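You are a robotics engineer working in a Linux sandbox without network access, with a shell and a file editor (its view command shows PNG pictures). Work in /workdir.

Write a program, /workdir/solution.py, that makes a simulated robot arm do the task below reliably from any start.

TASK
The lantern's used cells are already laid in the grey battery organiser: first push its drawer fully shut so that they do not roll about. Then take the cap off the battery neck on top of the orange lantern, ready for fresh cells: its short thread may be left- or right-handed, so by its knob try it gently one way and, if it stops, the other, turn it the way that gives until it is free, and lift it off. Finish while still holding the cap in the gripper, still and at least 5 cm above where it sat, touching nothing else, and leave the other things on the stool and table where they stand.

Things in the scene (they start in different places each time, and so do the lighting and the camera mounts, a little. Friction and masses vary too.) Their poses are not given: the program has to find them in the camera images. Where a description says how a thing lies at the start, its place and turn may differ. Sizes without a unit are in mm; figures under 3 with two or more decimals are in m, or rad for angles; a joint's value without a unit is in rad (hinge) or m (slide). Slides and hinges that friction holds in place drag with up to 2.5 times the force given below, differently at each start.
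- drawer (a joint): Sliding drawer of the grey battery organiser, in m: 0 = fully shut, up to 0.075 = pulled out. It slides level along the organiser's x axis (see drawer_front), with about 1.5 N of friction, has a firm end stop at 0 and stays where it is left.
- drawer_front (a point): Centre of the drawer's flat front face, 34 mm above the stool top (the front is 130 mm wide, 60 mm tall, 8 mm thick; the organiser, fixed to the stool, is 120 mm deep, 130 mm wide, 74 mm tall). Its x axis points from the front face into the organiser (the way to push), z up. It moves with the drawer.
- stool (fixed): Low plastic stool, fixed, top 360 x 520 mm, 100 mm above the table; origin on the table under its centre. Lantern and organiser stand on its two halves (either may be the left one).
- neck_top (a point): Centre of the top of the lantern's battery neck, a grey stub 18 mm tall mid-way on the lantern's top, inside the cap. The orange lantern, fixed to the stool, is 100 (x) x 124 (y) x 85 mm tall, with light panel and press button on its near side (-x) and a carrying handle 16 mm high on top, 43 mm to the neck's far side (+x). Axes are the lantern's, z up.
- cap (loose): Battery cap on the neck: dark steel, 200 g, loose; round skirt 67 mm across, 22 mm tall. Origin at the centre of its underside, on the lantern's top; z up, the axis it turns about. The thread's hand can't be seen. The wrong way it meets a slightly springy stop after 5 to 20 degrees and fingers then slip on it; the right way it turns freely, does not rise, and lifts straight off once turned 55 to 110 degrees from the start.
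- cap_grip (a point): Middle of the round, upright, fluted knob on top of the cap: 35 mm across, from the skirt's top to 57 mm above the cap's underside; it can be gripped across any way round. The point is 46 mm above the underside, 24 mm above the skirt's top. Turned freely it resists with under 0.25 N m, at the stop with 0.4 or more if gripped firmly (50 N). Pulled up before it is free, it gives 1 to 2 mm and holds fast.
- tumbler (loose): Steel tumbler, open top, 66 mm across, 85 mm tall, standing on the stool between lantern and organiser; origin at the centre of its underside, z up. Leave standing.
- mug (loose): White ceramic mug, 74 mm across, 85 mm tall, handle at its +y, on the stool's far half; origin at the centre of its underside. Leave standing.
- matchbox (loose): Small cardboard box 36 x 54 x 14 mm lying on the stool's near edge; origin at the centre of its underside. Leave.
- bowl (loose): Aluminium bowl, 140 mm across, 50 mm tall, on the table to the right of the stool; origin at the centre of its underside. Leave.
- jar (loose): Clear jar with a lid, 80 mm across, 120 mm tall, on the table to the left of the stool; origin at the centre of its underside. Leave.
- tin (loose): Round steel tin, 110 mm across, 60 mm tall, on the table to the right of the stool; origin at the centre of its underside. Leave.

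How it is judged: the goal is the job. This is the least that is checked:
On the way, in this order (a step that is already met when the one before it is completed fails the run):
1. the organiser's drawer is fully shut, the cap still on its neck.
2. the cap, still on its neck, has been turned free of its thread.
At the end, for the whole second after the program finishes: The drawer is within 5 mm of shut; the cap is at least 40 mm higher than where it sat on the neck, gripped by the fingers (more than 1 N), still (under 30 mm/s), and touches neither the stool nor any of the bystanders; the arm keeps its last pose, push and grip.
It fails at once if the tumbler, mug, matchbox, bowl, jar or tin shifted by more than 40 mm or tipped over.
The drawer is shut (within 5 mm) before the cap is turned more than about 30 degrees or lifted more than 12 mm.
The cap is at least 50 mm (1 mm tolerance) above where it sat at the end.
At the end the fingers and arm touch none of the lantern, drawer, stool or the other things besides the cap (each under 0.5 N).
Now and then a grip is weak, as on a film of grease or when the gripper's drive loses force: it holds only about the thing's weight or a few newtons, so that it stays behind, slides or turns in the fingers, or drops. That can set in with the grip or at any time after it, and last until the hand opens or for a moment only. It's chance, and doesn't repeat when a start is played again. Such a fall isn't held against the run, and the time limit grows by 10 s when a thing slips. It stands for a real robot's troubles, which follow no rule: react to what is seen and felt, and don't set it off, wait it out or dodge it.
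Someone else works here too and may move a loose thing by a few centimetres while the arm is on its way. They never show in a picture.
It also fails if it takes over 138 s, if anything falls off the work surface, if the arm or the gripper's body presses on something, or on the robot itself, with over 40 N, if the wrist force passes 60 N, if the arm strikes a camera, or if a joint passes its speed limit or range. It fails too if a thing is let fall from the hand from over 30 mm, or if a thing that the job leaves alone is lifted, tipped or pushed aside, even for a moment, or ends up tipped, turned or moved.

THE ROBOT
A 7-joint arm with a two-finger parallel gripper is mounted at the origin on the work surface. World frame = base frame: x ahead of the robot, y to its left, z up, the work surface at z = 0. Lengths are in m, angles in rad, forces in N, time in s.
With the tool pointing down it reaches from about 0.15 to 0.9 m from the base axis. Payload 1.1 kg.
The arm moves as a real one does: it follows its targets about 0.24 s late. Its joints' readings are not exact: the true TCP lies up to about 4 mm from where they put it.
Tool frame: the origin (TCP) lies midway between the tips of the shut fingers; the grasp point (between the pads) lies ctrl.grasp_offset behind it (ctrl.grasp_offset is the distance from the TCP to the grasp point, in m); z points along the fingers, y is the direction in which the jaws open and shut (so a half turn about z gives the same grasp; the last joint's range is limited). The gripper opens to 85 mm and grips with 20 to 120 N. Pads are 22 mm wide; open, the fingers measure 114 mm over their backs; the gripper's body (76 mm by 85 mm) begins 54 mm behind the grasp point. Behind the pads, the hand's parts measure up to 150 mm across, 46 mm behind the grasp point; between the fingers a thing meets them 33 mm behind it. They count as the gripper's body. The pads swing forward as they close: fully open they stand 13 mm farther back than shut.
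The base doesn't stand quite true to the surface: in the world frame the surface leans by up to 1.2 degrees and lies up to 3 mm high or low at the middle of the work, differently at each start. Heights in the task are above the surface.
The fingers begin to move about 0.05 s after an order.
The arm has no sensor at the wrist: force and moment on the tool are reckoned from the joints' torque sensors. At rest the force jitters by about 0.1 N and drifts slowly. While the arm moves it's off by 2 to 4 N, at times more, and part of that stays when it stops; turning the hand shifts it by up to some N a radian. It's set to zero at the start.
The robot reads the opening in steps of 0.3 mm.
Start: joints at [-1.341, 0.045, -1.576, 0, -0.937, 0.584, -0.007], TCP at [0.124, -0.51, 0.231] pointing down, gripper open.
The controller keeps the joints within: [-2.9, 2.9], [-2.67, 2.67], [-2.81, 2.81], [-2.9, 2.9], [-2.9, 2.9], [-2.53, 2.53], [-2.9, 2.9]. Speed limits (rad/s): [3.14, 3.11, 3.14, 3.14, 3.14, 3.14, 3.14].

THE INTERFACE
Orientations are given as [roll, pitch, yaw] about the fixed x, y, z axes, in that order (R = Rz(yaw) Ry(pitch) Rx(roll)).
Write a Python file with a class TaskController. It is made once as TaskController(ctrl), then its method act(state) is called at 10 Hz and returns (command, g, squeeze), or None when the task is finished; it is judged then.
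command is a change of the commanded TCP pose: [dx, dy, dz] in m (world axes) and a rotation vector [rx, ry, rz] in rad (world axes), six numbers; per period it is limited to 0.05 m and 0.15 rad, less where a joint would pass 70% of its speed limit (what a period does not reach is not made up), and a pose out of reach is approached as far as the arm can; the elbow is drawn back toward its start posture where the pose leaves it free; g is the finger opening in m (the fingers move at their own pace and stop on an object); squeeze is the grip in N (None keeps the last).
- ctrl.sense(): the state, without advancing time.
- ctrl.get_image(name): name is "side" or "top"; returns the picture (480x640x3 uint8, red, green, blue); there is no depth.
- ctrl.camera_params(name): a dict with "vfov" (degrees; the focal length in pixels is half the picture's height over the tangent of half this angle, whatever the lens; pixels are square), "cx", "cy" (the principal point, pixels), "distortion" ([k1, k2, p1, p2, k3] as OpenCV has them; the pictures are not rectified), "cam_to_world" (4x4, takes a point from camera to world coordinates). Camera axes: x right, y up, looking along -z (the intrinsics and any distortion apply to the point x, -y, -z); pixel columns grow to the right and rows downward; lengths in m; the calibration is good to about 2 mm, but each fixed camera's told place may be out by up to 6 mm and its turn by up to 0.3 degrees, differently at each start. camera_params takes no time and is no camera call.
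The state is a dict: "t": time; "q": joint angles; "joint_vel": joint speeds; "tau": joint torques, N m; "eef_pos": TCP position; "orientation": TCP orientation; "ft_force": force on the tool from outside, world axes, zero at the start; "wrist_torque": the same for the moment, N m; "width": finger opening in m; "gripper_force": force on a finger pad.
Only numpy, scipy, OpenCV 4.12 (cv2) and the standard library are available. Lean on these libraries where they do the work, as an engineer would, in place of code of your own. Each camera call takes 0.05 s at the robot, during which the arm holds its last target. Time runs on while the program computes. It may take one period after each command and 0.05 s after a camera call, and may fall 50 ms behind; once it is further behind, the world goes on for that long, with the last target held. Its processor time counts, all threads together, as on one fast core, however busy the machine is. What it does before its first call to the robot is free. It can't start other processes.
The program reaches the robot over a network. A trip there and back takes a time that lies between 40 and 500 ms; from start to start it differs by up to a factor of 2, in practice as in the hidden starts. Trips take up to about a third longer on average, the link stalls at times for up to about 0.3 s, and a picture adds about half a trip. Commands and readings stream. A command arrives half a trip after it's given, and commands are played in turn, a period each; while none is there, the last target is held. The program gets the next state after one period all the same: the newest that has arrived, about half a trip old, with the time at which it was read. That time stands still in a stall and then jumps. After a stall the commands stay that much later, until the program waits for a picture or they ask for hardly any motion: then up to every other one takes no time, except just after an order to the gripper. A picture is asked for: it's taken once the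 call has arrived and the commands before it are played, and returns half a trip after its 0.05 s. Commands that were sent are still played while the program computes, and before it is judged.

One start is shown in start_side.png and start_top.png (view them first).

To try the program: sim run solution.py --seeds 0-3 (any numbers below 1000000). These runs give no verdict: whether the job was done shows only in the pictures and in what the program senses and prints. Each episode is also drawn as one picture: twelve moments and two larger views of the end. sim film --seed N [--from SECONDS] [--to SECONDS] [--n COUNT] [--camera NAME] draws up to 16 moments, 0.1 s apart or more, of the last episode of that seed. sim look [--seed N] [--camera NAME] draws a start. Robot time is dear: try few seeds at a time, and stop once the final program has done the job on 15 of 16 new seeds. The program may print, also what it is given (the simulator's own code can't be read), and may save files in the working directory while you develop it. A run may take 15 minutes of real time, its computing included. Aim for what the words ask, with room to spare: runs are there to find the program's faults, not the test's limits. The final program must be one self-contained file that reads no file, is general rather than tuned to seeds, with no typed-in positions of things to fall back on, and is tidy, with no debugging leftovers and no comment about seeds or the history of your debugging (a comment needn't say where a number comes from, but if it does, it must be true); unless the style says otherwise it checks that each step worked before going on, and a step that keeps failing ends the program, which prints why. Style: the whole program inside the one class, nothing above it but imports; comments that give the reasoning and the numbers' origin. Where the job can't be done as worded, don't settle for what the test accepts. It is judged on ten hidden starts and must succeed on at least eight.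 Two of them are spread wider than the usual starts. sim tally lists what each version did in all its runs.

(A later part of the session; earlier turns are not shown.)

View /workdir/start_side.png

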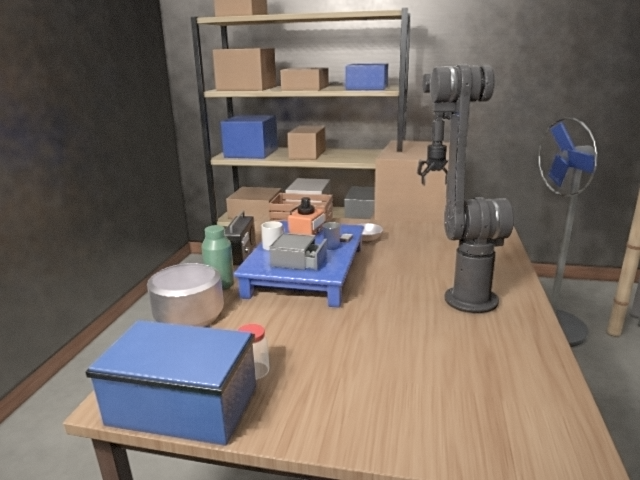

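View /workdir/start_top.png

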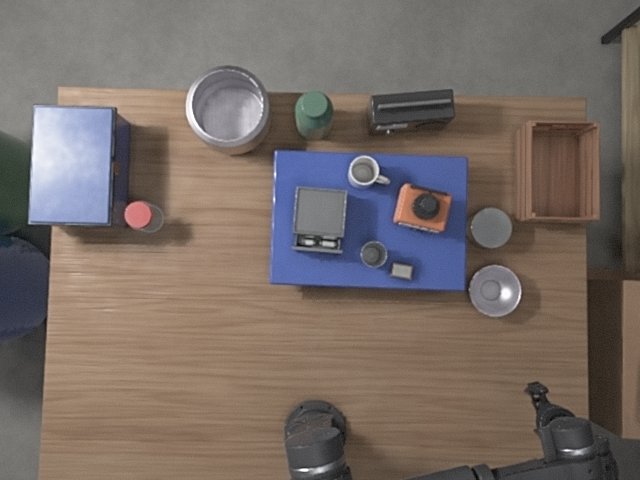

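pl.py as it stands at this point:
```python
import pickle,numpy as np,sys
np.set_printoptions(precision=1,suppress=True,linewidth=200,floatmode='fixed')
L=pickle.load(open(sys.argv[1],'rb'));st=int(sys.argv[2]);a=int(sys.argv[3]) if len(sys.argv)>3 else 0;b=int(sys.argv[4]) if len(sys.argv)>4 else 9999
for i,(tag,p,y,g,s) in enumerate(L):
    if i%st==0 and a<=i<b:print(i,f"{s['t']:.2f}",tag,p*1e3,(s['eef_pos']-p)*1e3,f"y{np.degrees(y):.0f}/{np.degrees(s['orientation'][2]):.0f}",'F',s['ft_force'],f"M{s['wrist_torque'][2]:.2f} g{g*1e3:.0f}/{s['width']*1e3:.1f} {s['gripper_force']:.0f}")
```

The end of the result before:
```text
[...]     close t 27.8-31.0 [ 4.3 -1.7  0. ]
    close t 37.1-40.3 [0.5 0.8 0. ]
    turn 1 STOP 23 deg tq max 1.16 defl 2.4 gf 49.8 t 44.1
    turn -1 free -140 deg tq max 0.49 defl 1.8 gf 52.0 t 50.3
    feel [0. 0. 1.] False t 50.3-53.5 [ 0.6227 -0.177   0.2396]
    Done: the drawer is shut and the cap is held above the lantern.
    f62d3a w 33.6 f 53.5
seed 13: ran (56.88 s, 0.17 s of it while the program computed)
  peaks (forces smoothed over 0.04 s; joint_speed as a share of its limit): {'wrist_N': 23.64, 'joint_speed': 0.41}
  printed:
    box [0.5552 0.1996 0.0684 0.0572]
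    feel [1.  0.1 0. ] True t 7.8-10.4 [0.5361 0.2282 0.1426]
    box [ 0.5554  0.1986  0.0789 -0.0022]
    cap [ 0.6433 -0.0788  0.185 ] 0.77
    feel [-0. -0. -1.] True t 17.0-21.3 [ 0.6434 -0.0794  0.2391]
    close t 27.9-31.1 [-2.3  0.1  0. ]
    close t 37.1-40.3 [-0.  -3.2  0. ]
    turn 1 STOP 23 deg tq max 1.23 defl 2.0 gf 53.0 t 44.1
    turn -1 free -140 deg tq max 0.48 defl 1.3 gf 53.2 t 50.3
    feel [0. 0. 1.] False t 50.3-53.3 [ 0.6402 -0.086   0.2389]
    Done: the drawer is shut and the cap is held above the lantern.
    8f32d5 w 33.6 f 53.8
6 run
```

```bash
cd /workdir; cat > inj.txt <<'E'

_C=TaskController
class TaskController(_C):
    n=0
    def check_grip(s):
        if s.h=='4c9671' and s.n==0 and s.way_known and s.may_be_free and s.held and s.yaw<-0.4:
            s.n=1; raise s.Retry('INJECTED mid-turn')
        if s.h=='c0887b' and s.n==1: return
        super().check_grip()
    def turn(s,a):
        if s.h=='c0887b' and s.n==0:
            s.n=1;s.opening=.040;yield from s.pause(.5)
            r=yield from super().turn(a)
            s.opening=0;yield from s.pause(1.5);s.n=2;return r
        if s.h=='946424' and s.n==0:
            s.n=1;yield from super().turn(s.yaw+.25);return s.yaw
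        return (yield from super().turn(a))
    def lift(s,k):
        r=yield from super().lift(k)
        if r and s.n==0 and s.h in('491127','f62d3a'):
            s.n=1
            t=np.array([.475,.215,k[2]-.085] if s.h=='491127' else [.32,-.2,k[2]-.185])
            if s.h=='491127': t[:2]=[.47,.20]
            yield from s.move([*t[:2],s.pos[2]]);yield from s.move(t+[0,0,.008],speed=.15);yield from s.settle()
            s.held=None;s.opening=.05;yield from s.pause(1);yield from s.move([*t[:2],.3]);yield from s.settle();s.opening=0;yield from s.pause(1.2);s.held=.034
            yield from s.tick()
        return r
E
cat solution.py wrap.txt inj.txt > dbg_inj.py; sim run dbg_inj.py --seeds 5,6,7,9,10 | grep -v -e lane -e box
```

```text
seed 5: ran (95.9 s, 0.09 s of it while the program computed)
  peaks (forces smoothed over 0.04 s; joint_speed as a share of its limit): {'wrist_N': 49.86, 'joint_speed': 0.41}
  printed:
    feel [ 1.  -0.2  0. ] True t 7.4-11.1 [ 0.518  -0.108   0.1437]
    cap [0.6114 0.1766 0.185 ] 0.94
    feel [-0. -0. -1.] True t 18.0-21.8 [0.6114 0.1764 0.2427]
    close t 28.4-31.6 [ 1.1 -0.3  0. ]
    close t 37.8-40.9 [-0.5  1.9  0. ]
    turn 1 free 14 deg tq max 0.17 defl 0.5 gf 49.7 t 43.8
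    turn -1 STOP -92 deg tq max 1.36 defl 3.0 gf 49.7 t 48.0
    feel [0. 0. 1.] True t 51.4-52.5 [0.6176 0.1722 0.218 ]
    turn 1 STOP -0 deg tq max 1.28 defl 0.0 gf 55.3 t 53.6
    feel [0. 0. 1.] True t 55.1-56.3 [0.6163 0.1716 0.218 ]
    Trying again at 57 s: the cap stops both ways.
    close t 63.4-66.6 [0.1 0.1 0. ]
    Trying again at 68 s: the grip does not reach its force.
    close t 72.2-75.4 [-0.1  0.3  0. ]
    feel [0. 0. 1.] True t 76.4-77.5 [0.6111 0.1782 0.2161]
    turn -1 STOP -13 deg tq max 0.76 defl 1.3 gf 54.4 t 80.4
    feel [0. 0. 1.] True t 81.9-82.8 [0.6115 0.1778 0.2162]
    turn 1 free 114 deg tq max 0.33 defl 1.2 gf 55.4 t 89.0
    feel [0. 0. 1.] False t 89.0-92.3 [0.612  0.1779 0.2432]
    Done: the drawer is shut and the cap is held above the lantern.
    946424 w 33.6 f 58.3
seed 6: ran (76.65 s, 0.17 s of it while the program computed)
  peaks (forces smoothed over 0.04 s; joint_speed as a share of its limit): {'wrist_N': 35.52, 'joint_speed': 0.41}
  printed:
    feel [1.  0.1 0. ] True t 7.4-9.9 [ 0.5453 -0.2139  0.1436]
    cap [0.6389 0.116  0.185 ] 0.91
    feel [-0. -0. -1.] True t 16.5-20.1 [0.639  0.1154 0.2419]
    close t 25.9-29.1 [ 1.5 -0.1  0. ]
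    close t 34.4-37.5 [-0.6  3.7  0. ]
    turn 1 STOP 17 deg tq max 0.54 defl 1.3 gf 50.4 t 40.4
    Trying again at 43 s: INJECTED mid-turn.
    close t 47.6-50.8 [-0.1  0.4  0. ]
    feel [0. 0. 1.] True t 51.6-52.5 [0.6389 0.1197 0.215 ]
    turn -1 free -114 deg tq max 1.18 defl 2.2 gf 54.2 t 58.6
    feel [0. 0. 1.] True t 58.6-59.6 [0.6383 0.1217 0.2163]
    Trying again at 61 s: the cap still holds fast after the turn.
    close t 66.6-69.8 [-0.   0.5  0. ]
    feel [0. 0. 1.] False t 70.6-73.4 [0.6396 0.1207 0.2414]
    Done: the drawer is shut and the cap is held above the lantern.
    4c9671 w 33.9 f 51.9
seed 7: ran (79.27 s, 0.17 s of it while the program computed)
  peaks (forces smoothed over 0.04 s; joint_speed as a share of its limit): {'wrist_N': 35.67, 'joint_speed': 0.41}
  printed:
    feel [ 1.  -0.1  0. ] True t 7.9-10.7 [0.5396 0.2359 0.1437]
    cap [ 0.619  -0.0932  0.185 ] 0.96
    feel [-0. -0. -1.] True t 17.4-21.6 [ 0.6191 -0.0935  0.2413]
    close t 28.2-31.4 [-0.  -0.3  0. ]
    close t 37.4-40.5 [1.2 3.  0. ]
    turn 1 free 114 deg tq max 0.12 defl 0.7 gf 0.0 t 49.1
    feel [0. 0. 1.] True t 50.6-51.7 [ 0.6186 -0.0905  0.2165]
    Trying again at 53 s: the cap still holds fast after the turn.
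    close t 59.5-62.7 [0.  0.2 0. ]
    feel [0. 0. 1.] True t 63.6-64.6 [ 0.6195 -0.0908  0.2142]
    turn -1 free -114 deg tq max 0.13 defl 0.6 gf 54.3 t 72.6
    feel [0. 0. 1.] False t 72.6-75.7 [ 0.6204 -0.091   0.2412]
    Done: the drawer is shut and the cap is held above the lantern.
    c0887b w 33.6 f 55.9
seed 9: ran (68.12 s, 0.21 s of it while the program computed)
  peaks (forces smoothed over 0.04 s; joint_speed as a share of its limit): {'wrist_N': 27.51, 'joint_speed': 0.49}
  printed:
    feel [ 1.  -0.1  0. ] True t 7.4-10.0 [ 0.4984 -0.1465  0.1437]
    cap [0.5949 0.1646 0.185 ] 0.97
    feel [-0. -0. -1.] True t 16.7-21.7 [0.5951 0.1642 0.2381]
    close t 28.3-31.5 [-2.2 -1.   0. ]
    close t 37.7-40.9 [-0.1  0.9  0. ]
    turn 1 STOP 21 deg tq max 0.95 defl 2.2 gf 52.0 t 44.5
    turn -1 free -140 deg tq max 0.26 defl 1.1 gf 52.4 t 50.7
    feel [0. 0. 1.] False t 50.7-53.8 [0.5933 0.1612 0.2384]
    Trying again at 63 s: the cap slid out of the fingers.
    Stopped: the cap fell where the hand cannot safely reach it.
    491127 w 84.9 f 0.0
seed 10: ran (70.48 s, 0.42 s of it while the program computed)
  peaks (forces smoothed over 0.04 s; joint_speed as a share of its limit): {'wrist_N': 25.83, 'joint_speed': 0.41}
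  printed:
    feel [ 1.  -0.1  0. ] True t 7.2-10.7 [0.5672 0.13   0.1436]
    cap [ 0.6136 -0.1719  0.185 ] 0.8
    feel [-0. -0. -1.] True t 17.3-21.6 [ 0.6137 -0.1723  0.2398]
    close t 27.8-31.0 [ 4.3 -1.7  0. ]
    close t 37.1-40.3 [0.5 0.7 0. ]
    turn 1 STOP 23 deg tq max 1.18 defl 2.4 gf 49.8 t 44.1
    turn -1 free -140 deg tq max 0.47 defl 1.8 gf 52.0 t 50.3
    feel [0. 0. 1.] False t 50.3-53.5 [ 0.6226 -0.1773  0.2404]
    Trying again at 65 s: the cap slid out of the fingers.
    cap [ 0.6136 -0.1775  0.185 ] 0.52
    cap [ 0.6136 -0.1719  0.185 ] 0.8
    Stopped: the cap fell and is nowhere to be seen.
    f62d3a w 84.9 f 0.0
seed 5 drawn, picture: /workdir/pics/film_44_5.png
seed 6 drawn, picture: /workdir/pics/film_44_6.png
seed 7 drawn, picture: /workdir/pics/film_44_7.png
seed 9 drawn, picture: /workdir/pics/film_44_9.png
seed 10 drawn, picture: /workdir/pics/film_44_10.png
5 run
```

```bash
cd /workdir; python3 pl.py data/log_946424.pkl 1 428 480 | cut -c1-170; python3 pl.py data/log_946424.pkl 3 480 570 | cut -c1-170; python3 pl.py data/log_4c9671.pkl 2 530 600 | cut -c1-170; python3 - <<'E'
import pickle,numpy as np,solution,cv2
t=object.__new__(solution.TaskController)
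R=[]
for h in('491127','f62d3a'):
    P,t.eye=pickle.load(open(f'data/pics_{h}.pkl','rb'))
    R.append(np.hstack([x[0:480,250:750][::-1,::-1] for x in(P[1],P[-1])]))
cv2.imwrite('T.png',np.vstack(R)[...,::-1])
E
```

View /workdir/T.png

```text
428 43.98 unscrew_and_lift/turn/turn/turn [611.9 178.3 215.0] [ 0.1 -0.5  0.7] y25/30 F [-1.1 -5.0 -2.1] M1.05 g0/33.6 50
429 44.07 unscrew_and_lift/turn/turn/turn [611.9 178.3 215.0] [ 0.1 -0.5  0.7] y23/30 F [-1.4 -5.2 -2.1] M1.10 g0/33.6 50
430 44.17 unscrew_and_lift/turn/turn/turn [611.9 178.3 215.0] [ 0.1 -0.5  0.7] y20/30 F [-1.2 -5.4 -2.4] M1.13 g0/33.6 50
431 44.28 unscrew_and_lift/turn/turn/turn [611.9 178.3 215.0] [ 0.1 -0.5  0.7] y17/30 F [-0.7 -5.6 -1.8] M1.09 g0/33.6 50
432 44.37 unscrew_and_lift/turn/turn/turn [611.9 178.3 215.0] [ 0.1 -0.5  0.7] y15/29 F [-1.1 -5.4 -1.3] M1.08 g0/33.6 50
433 44.48 unscrew_and_lift/turn/turn/turn [611.9 178.3 215.0] [ 0.1 -0.5  0.7] y12/27 F [-1.0 -5.2 -0.8] M1.05 g0/33.6 50
434 44.58 unscrew_and_lift/turn/turn/turn [611.9 178.3 215.0] [ 0.1 -0.5  0.7] y10/25 F [-1.3 -4.4 -0.6] M0.92 g0/33.6 50
435 44.67 unscrew_and_lift/turn/turn/turn [611.9 178.3 215.0] [ 0.1 -0.5  0.7] y7/23 F [-0.7 -3.5 -3.2] M0.71 g0/33.6 50
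436 44.78 unscrew_and_lift/turn/turn/turn [611.9 178.3 215.0] [ 0.1 -0.5  0.7] y5/20 F [-0.4 -5.3 -2.6] M0.99 g0/33.6 50
437 44.88 unscrew_and_lift/turn/turn/turn [611.9 178.3 215.0] [ 0.1 -0.5  0.7] y2/18 F [-1.2 -3.8 -3.0] M0.83 g0/33.6 50
438 44.98 unscrew_and_lift/turn/turn/turn [611.9 178.3 215.0] [ 0.1 -0.5  0.7] y-1/15 F [-1.9 -3.2 -3.7] M0.83 g0/33.6 50
439 45.07 unscrew_and_lift/turn/turn/turn [611.9 178.3 215.0] [ 0.1 -0.5  0.7] y-3/13 F [-1.1 -2.8 -3.7] M0.68 g0/33.6 50
440 45.17 unscrew_and_lift/turn/turn/turn [611.9 178.3 215.0] [ 0.1 -0.5  0.6] y-6/10 F [-0.0 -2.7 -2.2] M0.53 g0/33.6 50
441 45.27 unscrew_and_lift/turn/turn/turn [611.9 178.3 215.0] [ 0.1 -0.4  0.6] y-8/8 F [ 2.0  1.7 -7.8] M0.60 g0/33.6 50
442 45.38 unscrew_and_lift/turn/turn/turn [611.9 178.3 215.0] [ 0.4 -0.1  0.6] y-11/5 F [ 4.8  5.7 -9.9] M0.91 g0/33.6 51
443 45.48 unscrew_and_lift/turn/turn/turn [611.9 178.3 215.0] [0.9 0.4 0.7] y-13/3 F [  4.3   7.2 -10.9] M1.16 g0/33.6 51
444 45.57 unscrew_and_lift/turn/turn/turn [611.9 178.3 215.0] [1.4 1.0 0.7] y-16/0 F [  6.9   8.0 -13.9] M1.00 g0/33.6 51
445 45.68 unscrew_and_lift/turn/turn/turn [612.0 178.3 215.0] [2.0 1.6 0.7] y-19/-3 F [  8.0  10.7 -14.6] M0.96 g0/33.6 51
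446 45.77 unscrew_and_lift/turn/turn/turn [612.3 178.5 215.0] [2.2 1.9 0.8] y-21/-5 F [  9.7  11.0 -16.6] M1.05 g0/33.6 51
447 45.87 unscrew_and_lift/turn/turn/turn [612.5 178.7 215.0] [2.1 2.1 0.7] y-24/-7 F [ 10.0  13.2 -18.7] M1.30 g0/33.6 51
448 45.98 unscrew_and_lift/turn/turn/turn [612.8 179.0 215.0] [1.5 2.1 0.8] y-26/-10 F [  1.2  11.1 -13.2] M1.61 g0/33.6 52
449 46.08 unscrew_and_lift/turn/turn/turn [612.9 179.2 215.0] [1.0 2.0 0.8] y-29/-13 F [ 0.3 10.8 -9.8] M2.37 g0/33.6 53
450 46.17 unscrew_and_lift/turn/turn/turn [613.0 179.5 215.0] [0.3 2.0 0.8] y-31/-15 F [ 0.9 12.1 -4.5] M1.65 g0/33.6 54
451 46.27 unscrew_and_lift/turn/turn/turn [613.0 179.7 215.0] [0.6 1.9 0.9] y-34/-18 F [  5.4  10.6 -12.9] M1.93 g0/33.6 53
452 46.38 unscrew_and_lift/turn/turn/turn [613.0 179.9 215.0] [0.9 1.7 0.9] y-37/-21 F [  7.3   9.1 -14.6] M1.52 g0/33.6 53
453 46.47 unscrew_and_lift/turn/turn/turn [613.0 180.1 215.0] [1.4 1.5 1.0] y-39/-23 F [ 10.0   6.0 -18.4] M1.46 g0/33.6 53
454 46.58 unscrew_and_lift/turn/turn/turn [613.1 180.2 215.0] [1.4 1.3 1.1] y-42/-26 F [ 11.8   4.7 -21.2] M1.30 g0/33.6 52
455 46.68 unscrew_and_lift/turn/turn/turn [613.2 180.3 215.0] [1.3 1.1 1.2] y-44/-28 F [  8.6   4.9 -20.9] M1.70 g0/33.6 52
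456 46.77 unscrew_and_lift/turn/turn/turn [613.3 180.4 215.0] [1.6 0.9 1.3] y-47/-31 F [ 11.7   5.7 -19.0] M1.68 g0/33.6 53
457 46.88 unscrew_and_lift/turn/turn/turn [613.5 180.4 215.0] [1.7 0.7 1.4] y-50/-33 F [ 11.6   5.3 -20.9] M1.32 g0/33.6 52
458 46.98 unscrew_and_lift/turn/turn/turn [613.7 180.4 215.0] [2.0 0.4 1.4] y-52/-36 F [ 11.6   5.8 -21.0] M1.80 g0/33.6 52
459 47.08 unscrew_and_lift/turn/turn/turn [613.9 180.4 215.0] [1.8 0.3 1.5] y-55/-39 F [ 12.8   2.3 -20.2] M1.15 g0/33.6 52
460 47.17 unscrew_and_lift/turn/turn/turn [614.1 180.4 215.0] [ 2.0 -0.1  1.6] y-57/-41 F [ 12.1   2.4 -22.7] M1.68 g0/33.6 52
461 47.28 unscrew_and_lift/turn/turn/turn [614.3 180.4 215.0] [ 1.9 -0.3  1.7] y-60/-44 F [ 12.5   2.3 -19.1] M1.17 g0/33.6 52
462 47.38 unscrew_and_lift/turn/turn/turn [614.6 180.4 215.0] [ 2.0 -0.7  1.7] y-62/-46 F [ 12.8   1.2 -21.4] M1.43 g0/33.6 52
463 47.48 unscrew_and_lift/turn/turn/turn [614.8 180.4 215.0] [ 1.6 -0.8  1.8] y-65/-49 F [  9.4   0.6 -18.5] M1.51 g0/33.6 52
464 47.58 unscrew_and_lift/turn/turn/turn [615.0 180.4 215.0] [ 1.9 -1.4  1.8] y-68/-51 F [ 10.6  -0.3 -16.7] M1.32 g0/33.6 52
465 47.67 unscrew_and_lift/turn/turn/turn [615.2 180.3 215.0] [ 1.9 -1.7  1.9] y-70/-54 F [  9.2  -3.5 -17.5] M1.71 g0/33.6 52
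466 47.77 unscrew_and_lift/turn/turn/turn [615.4 180.1 215.0] [ 1.5 -1.8  1.9] y-73/-56 F [  8.5  -0.0 -16.1] M1.27 g0/33.6 52
467 47.88 unscrew_and_lift/turn/turn/turn [615.6 179.9 215.0] [ 1.6 -2.1  2.0] y-75/-59 F [  8.2  -5.4 -15.1] M1.39 g0/33.6 52
468 47.98 unscrew_and_lift/turn/turn/turn [615.7 179.7 215.0] [ 1.6 -2.4  2.0] y-78/-62 F [  7.2  -7.1 -15.5] M1.66 g0/33.6 51
469 48.08 unscrew_and_lift/move [615.7 179.7 215.0] [ 1.3 -2.7  2.1] y-76/-64 F [  6.7  -3.0 -16.0] M1.46 g0/33.6 52
470 48.18 unscrew_and_lift/move [615.7 179.7 215.0] [ 1.4 -3.4  2.1] y-71/-67 F [  5.7 -10.8 -14.7] M1.45 g0/33.6 51
471 48.27 unscrew_and_lift/move [615.7 179.7 215.0] [ 1.3 -4.1  2.1] y-64/-69 F [  6.9 -11.3 -12.8] M1.22 g0/33.6 51
472 48.38 unscrew_and_lift/move [615.7 179.7 215.0] [ 1.2 -4.8  2.1] y-56/-72 F [  6.2 -11.9 -11.5] M1.43 g0/33.2 51
473 48.48 unscrew_and_lift/move [615.7 179.7 215.0] [ 1.1 -5.6  2.2] y-49/-74 F [  6.6 -13.5 -11.6] M1.09 g0/33.2 51
474 48.57 unscrew_and_lift/move [615.7 179.7 215.0] [ 1.1 -5.6  2.2] y-44/-75 F [  4.1 -11.1 -11.9] M1.60 g0/33.2 51
475 48.67 unscrew_and_lift/move [615.7 179.7 215.0] [ 1.2 -5.6  2.2] y-42/-74 F [  7.4  -9.8 -12.3] M0.44 g0/33.2 51
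476 48.77 unscrew_and_lift/settle/wait_for [615.7 179.7 215.0] [ 1.3 -5.8  2.2] y-42/-69 F [  6.4 -11.8 -12.2] M-0.21 g0/33.2 51
477 48.86 unscrew_and_lift/settle/wait_for [615.7 179.7 215.0] [ 0.9 -6.2  2.2] y-42/-64 F [  4.9 -13.3  -9.2] M-0.22 g0/33.2 51
478 48.98 unscrew_and_lift/settle/wait_for [615.7 179.7 215.0] [ 0.3 -6.7  2.2] y-42/-57 F [  4.5 -13.7  -9.9] M-0.18 g0/33.2 51
479 49.08 unscrew_and_lift/settle/wait_for [615.7 179.7 215.0] [ 0.5 -6.7  2.2] y-42/-51 F [  8.8 -12.3 -14.2] M-0.13 g0/33.2 51
480 49.17 unscrew_and_lift/settle/wait_for [615.7 179.7 215.0] [ 0.7 -6.7  2.3] y-42/-47 F [ 12.4 -13.5 -13.9] M-0.50 g0/33.2 51
483 49.47 unscrew_and_lift/settle/wait_for [615.7 179.7 215.0] [ 1.2 -6.6  2.3] y-42/-42 F [  9.7 -13.2 -14.6] M0.06 g0/33.2 51
486 49.77 unscrew_and_lift/settle/wait_for [615.7 179.7 215.0] [ 1.2 -6.6  2.3] y-42/-42 F [  9.2 -13.5 -14.4] M0.20 g0/33.2 51
489 50.08 unscrew_and_lift/settle/wait_for [615.7 179.7 215.0] [ 1.2 -6.6  2.3] y-42/-42 F [  9.2 -13.7 -14.2] M0.21 g0/33.2 51
492 50.37 unscrew_and_lift/settle/wait_for [615.7 179.7 215.0] [ 1.2 -6.6  2.3] y-42/-42 F [  9.1 -13.8 -14.1] M0.21 g0/33.2 51
495 50.67 unscrew_and_lift/settle/wait_for [615.7 179.7 215.0] [ 1.2 -6.6  2.3] y-42/-42 F [  9.2 -13.7 -14.3] M0.21 g0/33.2 51
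498 50.98 unscrew_and_lift/settle/wait_for [615.7 179.7 215.0] [ 1.2 -6.6  2.2] y-42/-42 F [  9.2 -13.8 -14.3] M0.21 g0/33.2 51
501 51.28 unscrew_and_lift/settle/pause [615.7 179.7 215.0] [ 1.2 -6.6  2.3] y-42/-42 F [  9.2 -13.8 -14.3] M0.21 g0/33.2 51
504 51.57 unscrew_and_lift/lift/lift/feel/feel [615.9 177.6 218.0] [ 1.1 -4.5 -0.7] y-42/-42 F [  9.2 -13.7 -14.4] M0.20 g0/33.2 51
507 51.88 unscrew_and_lift/lift/lift/feel/feel [616.0 175.8 222.5] [ 0.9 -2.7 -5.3] y-42/-42 F [  9.1 -13.6 -14.4] M0.20 g0/33.2 51
510 52.17 unscrew_and_lift/lift/lift/feel/feel [616.1 174.8 224.5] [ 1.4 -2.3 -6.8] y-42/-42 F [  5.1  -7.6 -21.0] M0.48 g0/33.2 52
513 52.47 unscrew_and_lift/lift/lift/feel/feel [616.5 174.0 225.1] [ 1.1 -1.8 -7.1] y-42/-42 F [ 10.5  -4.3 -39.0] M0.18 g0/33.2 53
516 52.77 unscrew_and_lift/lift/lift/pause [616.5 174.0 217.0] [ 1.1 -1.9  1.1] y-42/-42 F [ 12.0  -1.8 -45.8] M0.22 g0/32.9 54
519 53.08 unscrew_and_lift/lift/lift/pause [616.5 174.0 217.0] [ 1.1 -2.0  1.0] y-42/-42 F [ 10.2  -0.5 -39.7] M0.20 g0/32.9 55
522 53.38 unscrew_and_lift/lift/lift/pause [616.5 174.0 217.0] [ 1.2 -1.9  0.9] y-42/-42 F [  8.0  -1.0 -32.0] M0.15 g0/32.9 55
525 53.67 unscrew_and_lift/move [616.5 173.7 217.0] [ 1.1 -1.7  0.9] y-41/-42 F [  7.3  -1.2 -30.4] M0.16 g0/32.9 55
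528 53.98 unscrew_and_lift/move [616.5 173.7 217.0] [ 1.1 -1.7  0.9] y-59/-42 F [  7.6  -2.4 -29.9] M0.12 g0/32.9 55
531 54.27 unscrew_and_lift/settle/wait_for [616.5 173.7 217.0] [ 1.0 -2.0  0.9] y-62/-43 F [  2.6  -0.8 -26.4] M0.50 g0/32.9 56
534 54.58 unscrew_and_lift/settle/wait_for [616.5 173.7 217.0] [-0.2 -2.3  0.8] y-62/-57 F [  1.6  -1.3 -19.9] M-0.05 g0/32.9 56
537 54.84 unscrew_and_lift/settle/wait_for [616.5 173.7 217.0] [-0.2 -2.0  0.8] y-62/-61 F [  6.6  -0.7 -22.4] M-0.02 g0/32.9 56
540 55.17 unscrew_and_lift/lift/lift/feel/feel [616.5 173.5 218.5] [-0.2 -1.7 -0.7] y-62/-62 F [  6.6  -1.4 -22.5] M0.00 g0/32.9 56
543 55.48 unscrew_and_lift/lift/lift/feel/feel [616.5 173.0 223.0] [-0.2 -1.3 -5.2] y-62/-62 F [  6.7  -1.2 -22.9] M0.03 g0/32.9 56
546 55.77 unscrew_and_lift/lift/lift/feel/feel [616.5 172.8 225.0] [-0.2 -1.1 -7.2] y-62/-62 F [  6.2  -0.9 -22.9] M0.09 g0/32.9 56
549 56.08 unscrew_and_lift/lift/lift/feel/feel [616.5 172.7 225.6] [-0.2 -1.0 -7.7] y-62/-62 F [  9.5   0.8 -34.6] M0.00 g0/32.9 55
552 56.38 unscrew_and_lift/lift/lift/pause [616.5 172.6 217.0] [-0.3 -1.0  1.0] y-62/-62 F [ 11.4   1.3 -42.1] M0.02 g0/32.9 55
555 56.67 unscrew_and_lift/lift/lift/pause [616.5 172.6 217.0] [-0.3 -1.0  1.1] y-62/-62 F [ 12.0   1.5 -44.9] M-0.02 g0/32.9 54
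558 56.98 unscrew_and_lift/lift/lift/pause [616.5 172.6 217.0] [-0.3 -1.0  1.0] y-62/-62 F [ 10.6   1.2 -36.2] M-0.08 g0/32.9 55
561 57.27 unscrew_and_lift/lift/lift/pause [616.5 172.6 217.0] [-0.2 -1.0  0.8] y-62/-62 F [  7.2   1.1 -27.1] M0.06 g0/32.9 56
564 57.58 let_go/wait_for [616.5 172.6 217.0] [-0.2 -0.9  0.8] y-62/-62 F [  6.9   1.1 -25.9] M0.07 g85/32.9 56
567 57.88 let_go/wait_for [616.5 172.6 217.0] [ 0.0 -0.9  1.7] y-62/-62 F [ 0.5 -1.8  0.6] M-0.26 g85/52.3 0
530 53.89 unscrew_and_lift/turn/turn/turn [639.8 120.4 214.0] [-0.5 -0.6  0.8] y0/11 F [-7.4 -1.6 -5.8] M-0.79 g0/33.6 55
532 54.09 unscrew_and_lift/turn/turn/turn [639.8 120.4 214.0] [ 0.2 -0.5  0.8] y-5/8 F [-5.6 -0.6 -6.4] M-0.74 g0/33.6 55
534 54.30 unscrew_and_lift/turn/turn/turn [639.8 120.4 214.0] [ 0.2 -0.5  1.0] y-10/3 F [-6.6 -1.8 -6.0] M-0.71 g0/33.6 55
536 54.50 unscrew_and_lift/turn/turn/turn [639.8 120.4 214.0] [ 0.9 -0.4  1.6] y-15/-2 F [-5.7 -0.5 -2.4] M-0.73 g0/33.6 56
538 54.70 unscrew_and_lift/turn/turn/turn [639.8 120.4 214.0] [ 1.0 -0.3  1.9] y-20/-7 F [-4.7 -2.2 -0.9] M-0.32 g0/33.6 56
540 54.90 unscrew_and_lift/turn/turn/turn [639.9 120.4 214.0] [ 0.9 -0.3  1.9] y-25/-12 F [-6.1 -2.1 -1.0] M-0.41 g0/33.6 56
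542 55.10 unscrew_and_lift/turn/turn/turn [639.9 120.4 214.0] [ 0.9 -0.3  1.9] y-31/-17 F [-5.1  0.4 -1.0] M-0.58 g0/33.6 56
544 55.30 unscrew_and_lift/turn/turn/turn [640.0 120.4 214.0] [ 0.8 -0.3  1.9] y-36/-22 F [-3.7 -0.6 -1.7] M-0.22 g0/33.6 56
546 55.50 unscrew_and_lift/turn/turn/turn [640.0 120.4 214.0] [ 0.8 -0.3  1.9] y-41/-27 F [-4.5  0.8 -2.8] M-0.46 g0/33.6 56
548 55.69 unscrew_and_lift/turn/turn/turn [640.0 120.4 214.0] [ 0.8 -0.3  1.9] y-46/-32 F [-3.2 -0.5 -1.6] M-0.12 g0/33.6 56
550 55.90 unscrew_and_lift/turn/turn/turn [640.0 120.4 214.0] [ 0.8 -0.3  1.9] y-51/-38 F [-5.6 -0.3 -1.3] M-0.18 g0/33.6 56
552 56.10 unscrew_and_lift/turn/turn/turn [640.0 120.4 214.0] [ 0.8 -0.3  1.9] y-56/-43 F [-4.7  0.8 -1.1] M-0.27 g0/33.6 56
554 56.30 unscrew_and_lift/turn/turn/turn [640.0 120.4 214.0] [ 0.8 -0.3  1.9] y-62/-48 F [-3.0 -0.3 -0.5] M0.01 g0/33.6 56
556 56.50 unscrew_and_lift/turn/turn/turn [640.0 120.4 214.0] [ 0.8 -0.3  1.9] y-67/-53 F [-3.5  2.1 -0.8] M-0.36 g0/33.6 56
558 56.70 unscrew_and_lift/turn/turn/turn [640.0 120.4 214.0] [ 0.8 -0.3  1.9] y-72/-58 F [-2.7  0.5 -1.7] M-0.05 g0/33.6 56
560 56.90 unscrew_and_lift/turn/turn/turn [640.0 120.4 214.0] [ 0.8 -0.3  1.9] y-77/-64 F [-2.0  0.2 -1.1] M0.05 g0/33.6 56
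562 57.10 unscrew_and_lift/turn/turn/turn [640.0 120.4 214.0] [ 0.8 -0.3  1.9] y-82/-69 F [-1.9  0.7 -2.3] M-0.02 g0/33.6 56
564 57.29 unscrew_and_lift/turn/turn/turn [640.0 120.4 214.0] [ 0.8 -0.3  1.9] y-87/-74 F [-1.8  0.5 -2.0] M0.04 g0/33.6 56
566 57.50 unscrew_and_lift/turn/turn/turn [640.0 120.4 214.0] [0.7 0.1 1.9] y-93/-79 F [-2.7  2.1 -2.2] M0.10 g0/33.6 56
568 57.70 unscrew_and_lift/turn/turn/turn [640.0 120.4 214.0] [0.1 1.1 1.8] y-98/-84 F [-7.5  4.9  0.9] M0.08 g0/33.6 56
570 57.90 unscrew_and_lift/turn/turn/turn [640.0 120.6 214.0] [-0.9  1.9  1.5] y-103/-89 F [-8.7  6.2 -4.7] M0.60 g0/33.6 55
572 58.09 unscrew_and_lift/turn/turn/turn [640.0 121.1 214.0] [-0.9  1.9  1.4] y-104/-94 F [-7.3  5.0 -5.6] M0.81 g0/33.6 55
574 58.30 unscrew_and_lift/turn/turn/turn [639.9 121.5 214.0] [-0.7 -0.0  1.8] y-104/-99 F [-11.8  -3.7   4.1] M0.49 g0/33.6 57
576 58.50 unscrew_and_lift/turn/turn/turn [639.9 121.5 214.0] [-1.0  0.1  2.0] y-104/-103 F [-14.0   4.2   5.4] M0.74 g0/33.6 57
578 58.70 unscrew_and_lift/lift/lift/feel/feel [639.8 121.5 215.5] [-1.0  0.4  0.5] y-104/-104 F [-15.3   3.7   5.2] M1.06 g0/33.6 57
580 58.90 unscrew_and_lift/lift/lift/feel/feel [639.7 121.5 218.5] [-1.1  0.3 -2.5] y-104/-104 F [-14.1   0.4   5.7] M0.74 g0/33.6 57
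582 59.10 unscrew_and_lift/lift/lift/feel/feel [639.6 121.5 221.5] [-1.0  0.3 -5.4] y-104/-104 F [-12.9   0.4   1.9] M0.76 g0/33.6 57
584 59.30 unscrew_and_lift/lift/lift/feel/feel [639.5 121.5 223.2] [-1.0  0.2 -7.0] y-104/-104 F [-8.7  0.6 -4.8] M0.71 g0/33.6 56
586 59.50 unscrew_and_lift/lift/lift/feel/feel [639.4 121.5 223.6] [-1.0  0.2 -7.3] y-104/-104 F [ -4.8   0.7 -15.2] M0.72 g0/33.6 55
588 59.70 unscrew_and_lift/lift/lift/pause [639.4 121.5 215.3] [-1.1  0.2  1.1] y-104/-104 F [  0.3   1.1 -35.0] M0.77 g0/33.6 53
590 59.90 unscrew_and_lift/lift/lift/pause [639.4 121.5 215.3] [-1.3  0.2  1.4] y-104/-104 F [  1.6   3.2 -36.3] M0.50 g0/33.6 53
592 60.09 unscrew_and_lift/lift/lift/pause [639.4 121.5 215.3] [-1.3  0.2  1.4] y-104/-104 F [  1.9   3.2 -36.5] M0.49 g0/33.6 53
594 60.30 unscrew_and_lift/lift/lift/pause [639.4 121.5 215.3] [-1.2  0.2  1.3] y-104/-104 F [ -1.8   3.8 -24.2] M0.47 g0/33.6 54
596 60.50 unscrew_and_lift/lift/lift/pause [639.4 121.5 215.3] [-1.2  0.3  1.2] y-104/-104 F [ -3.2   3.7 -21.9] M0.31 g0/33.6 55
598 60.69 let_go/wait_for [639.4 121.5 215.3] [-1.2  0.3  1.2] y-104/-104 F [ -3.6   3.4 -21.3] M0.34 g85/33.6 55
```

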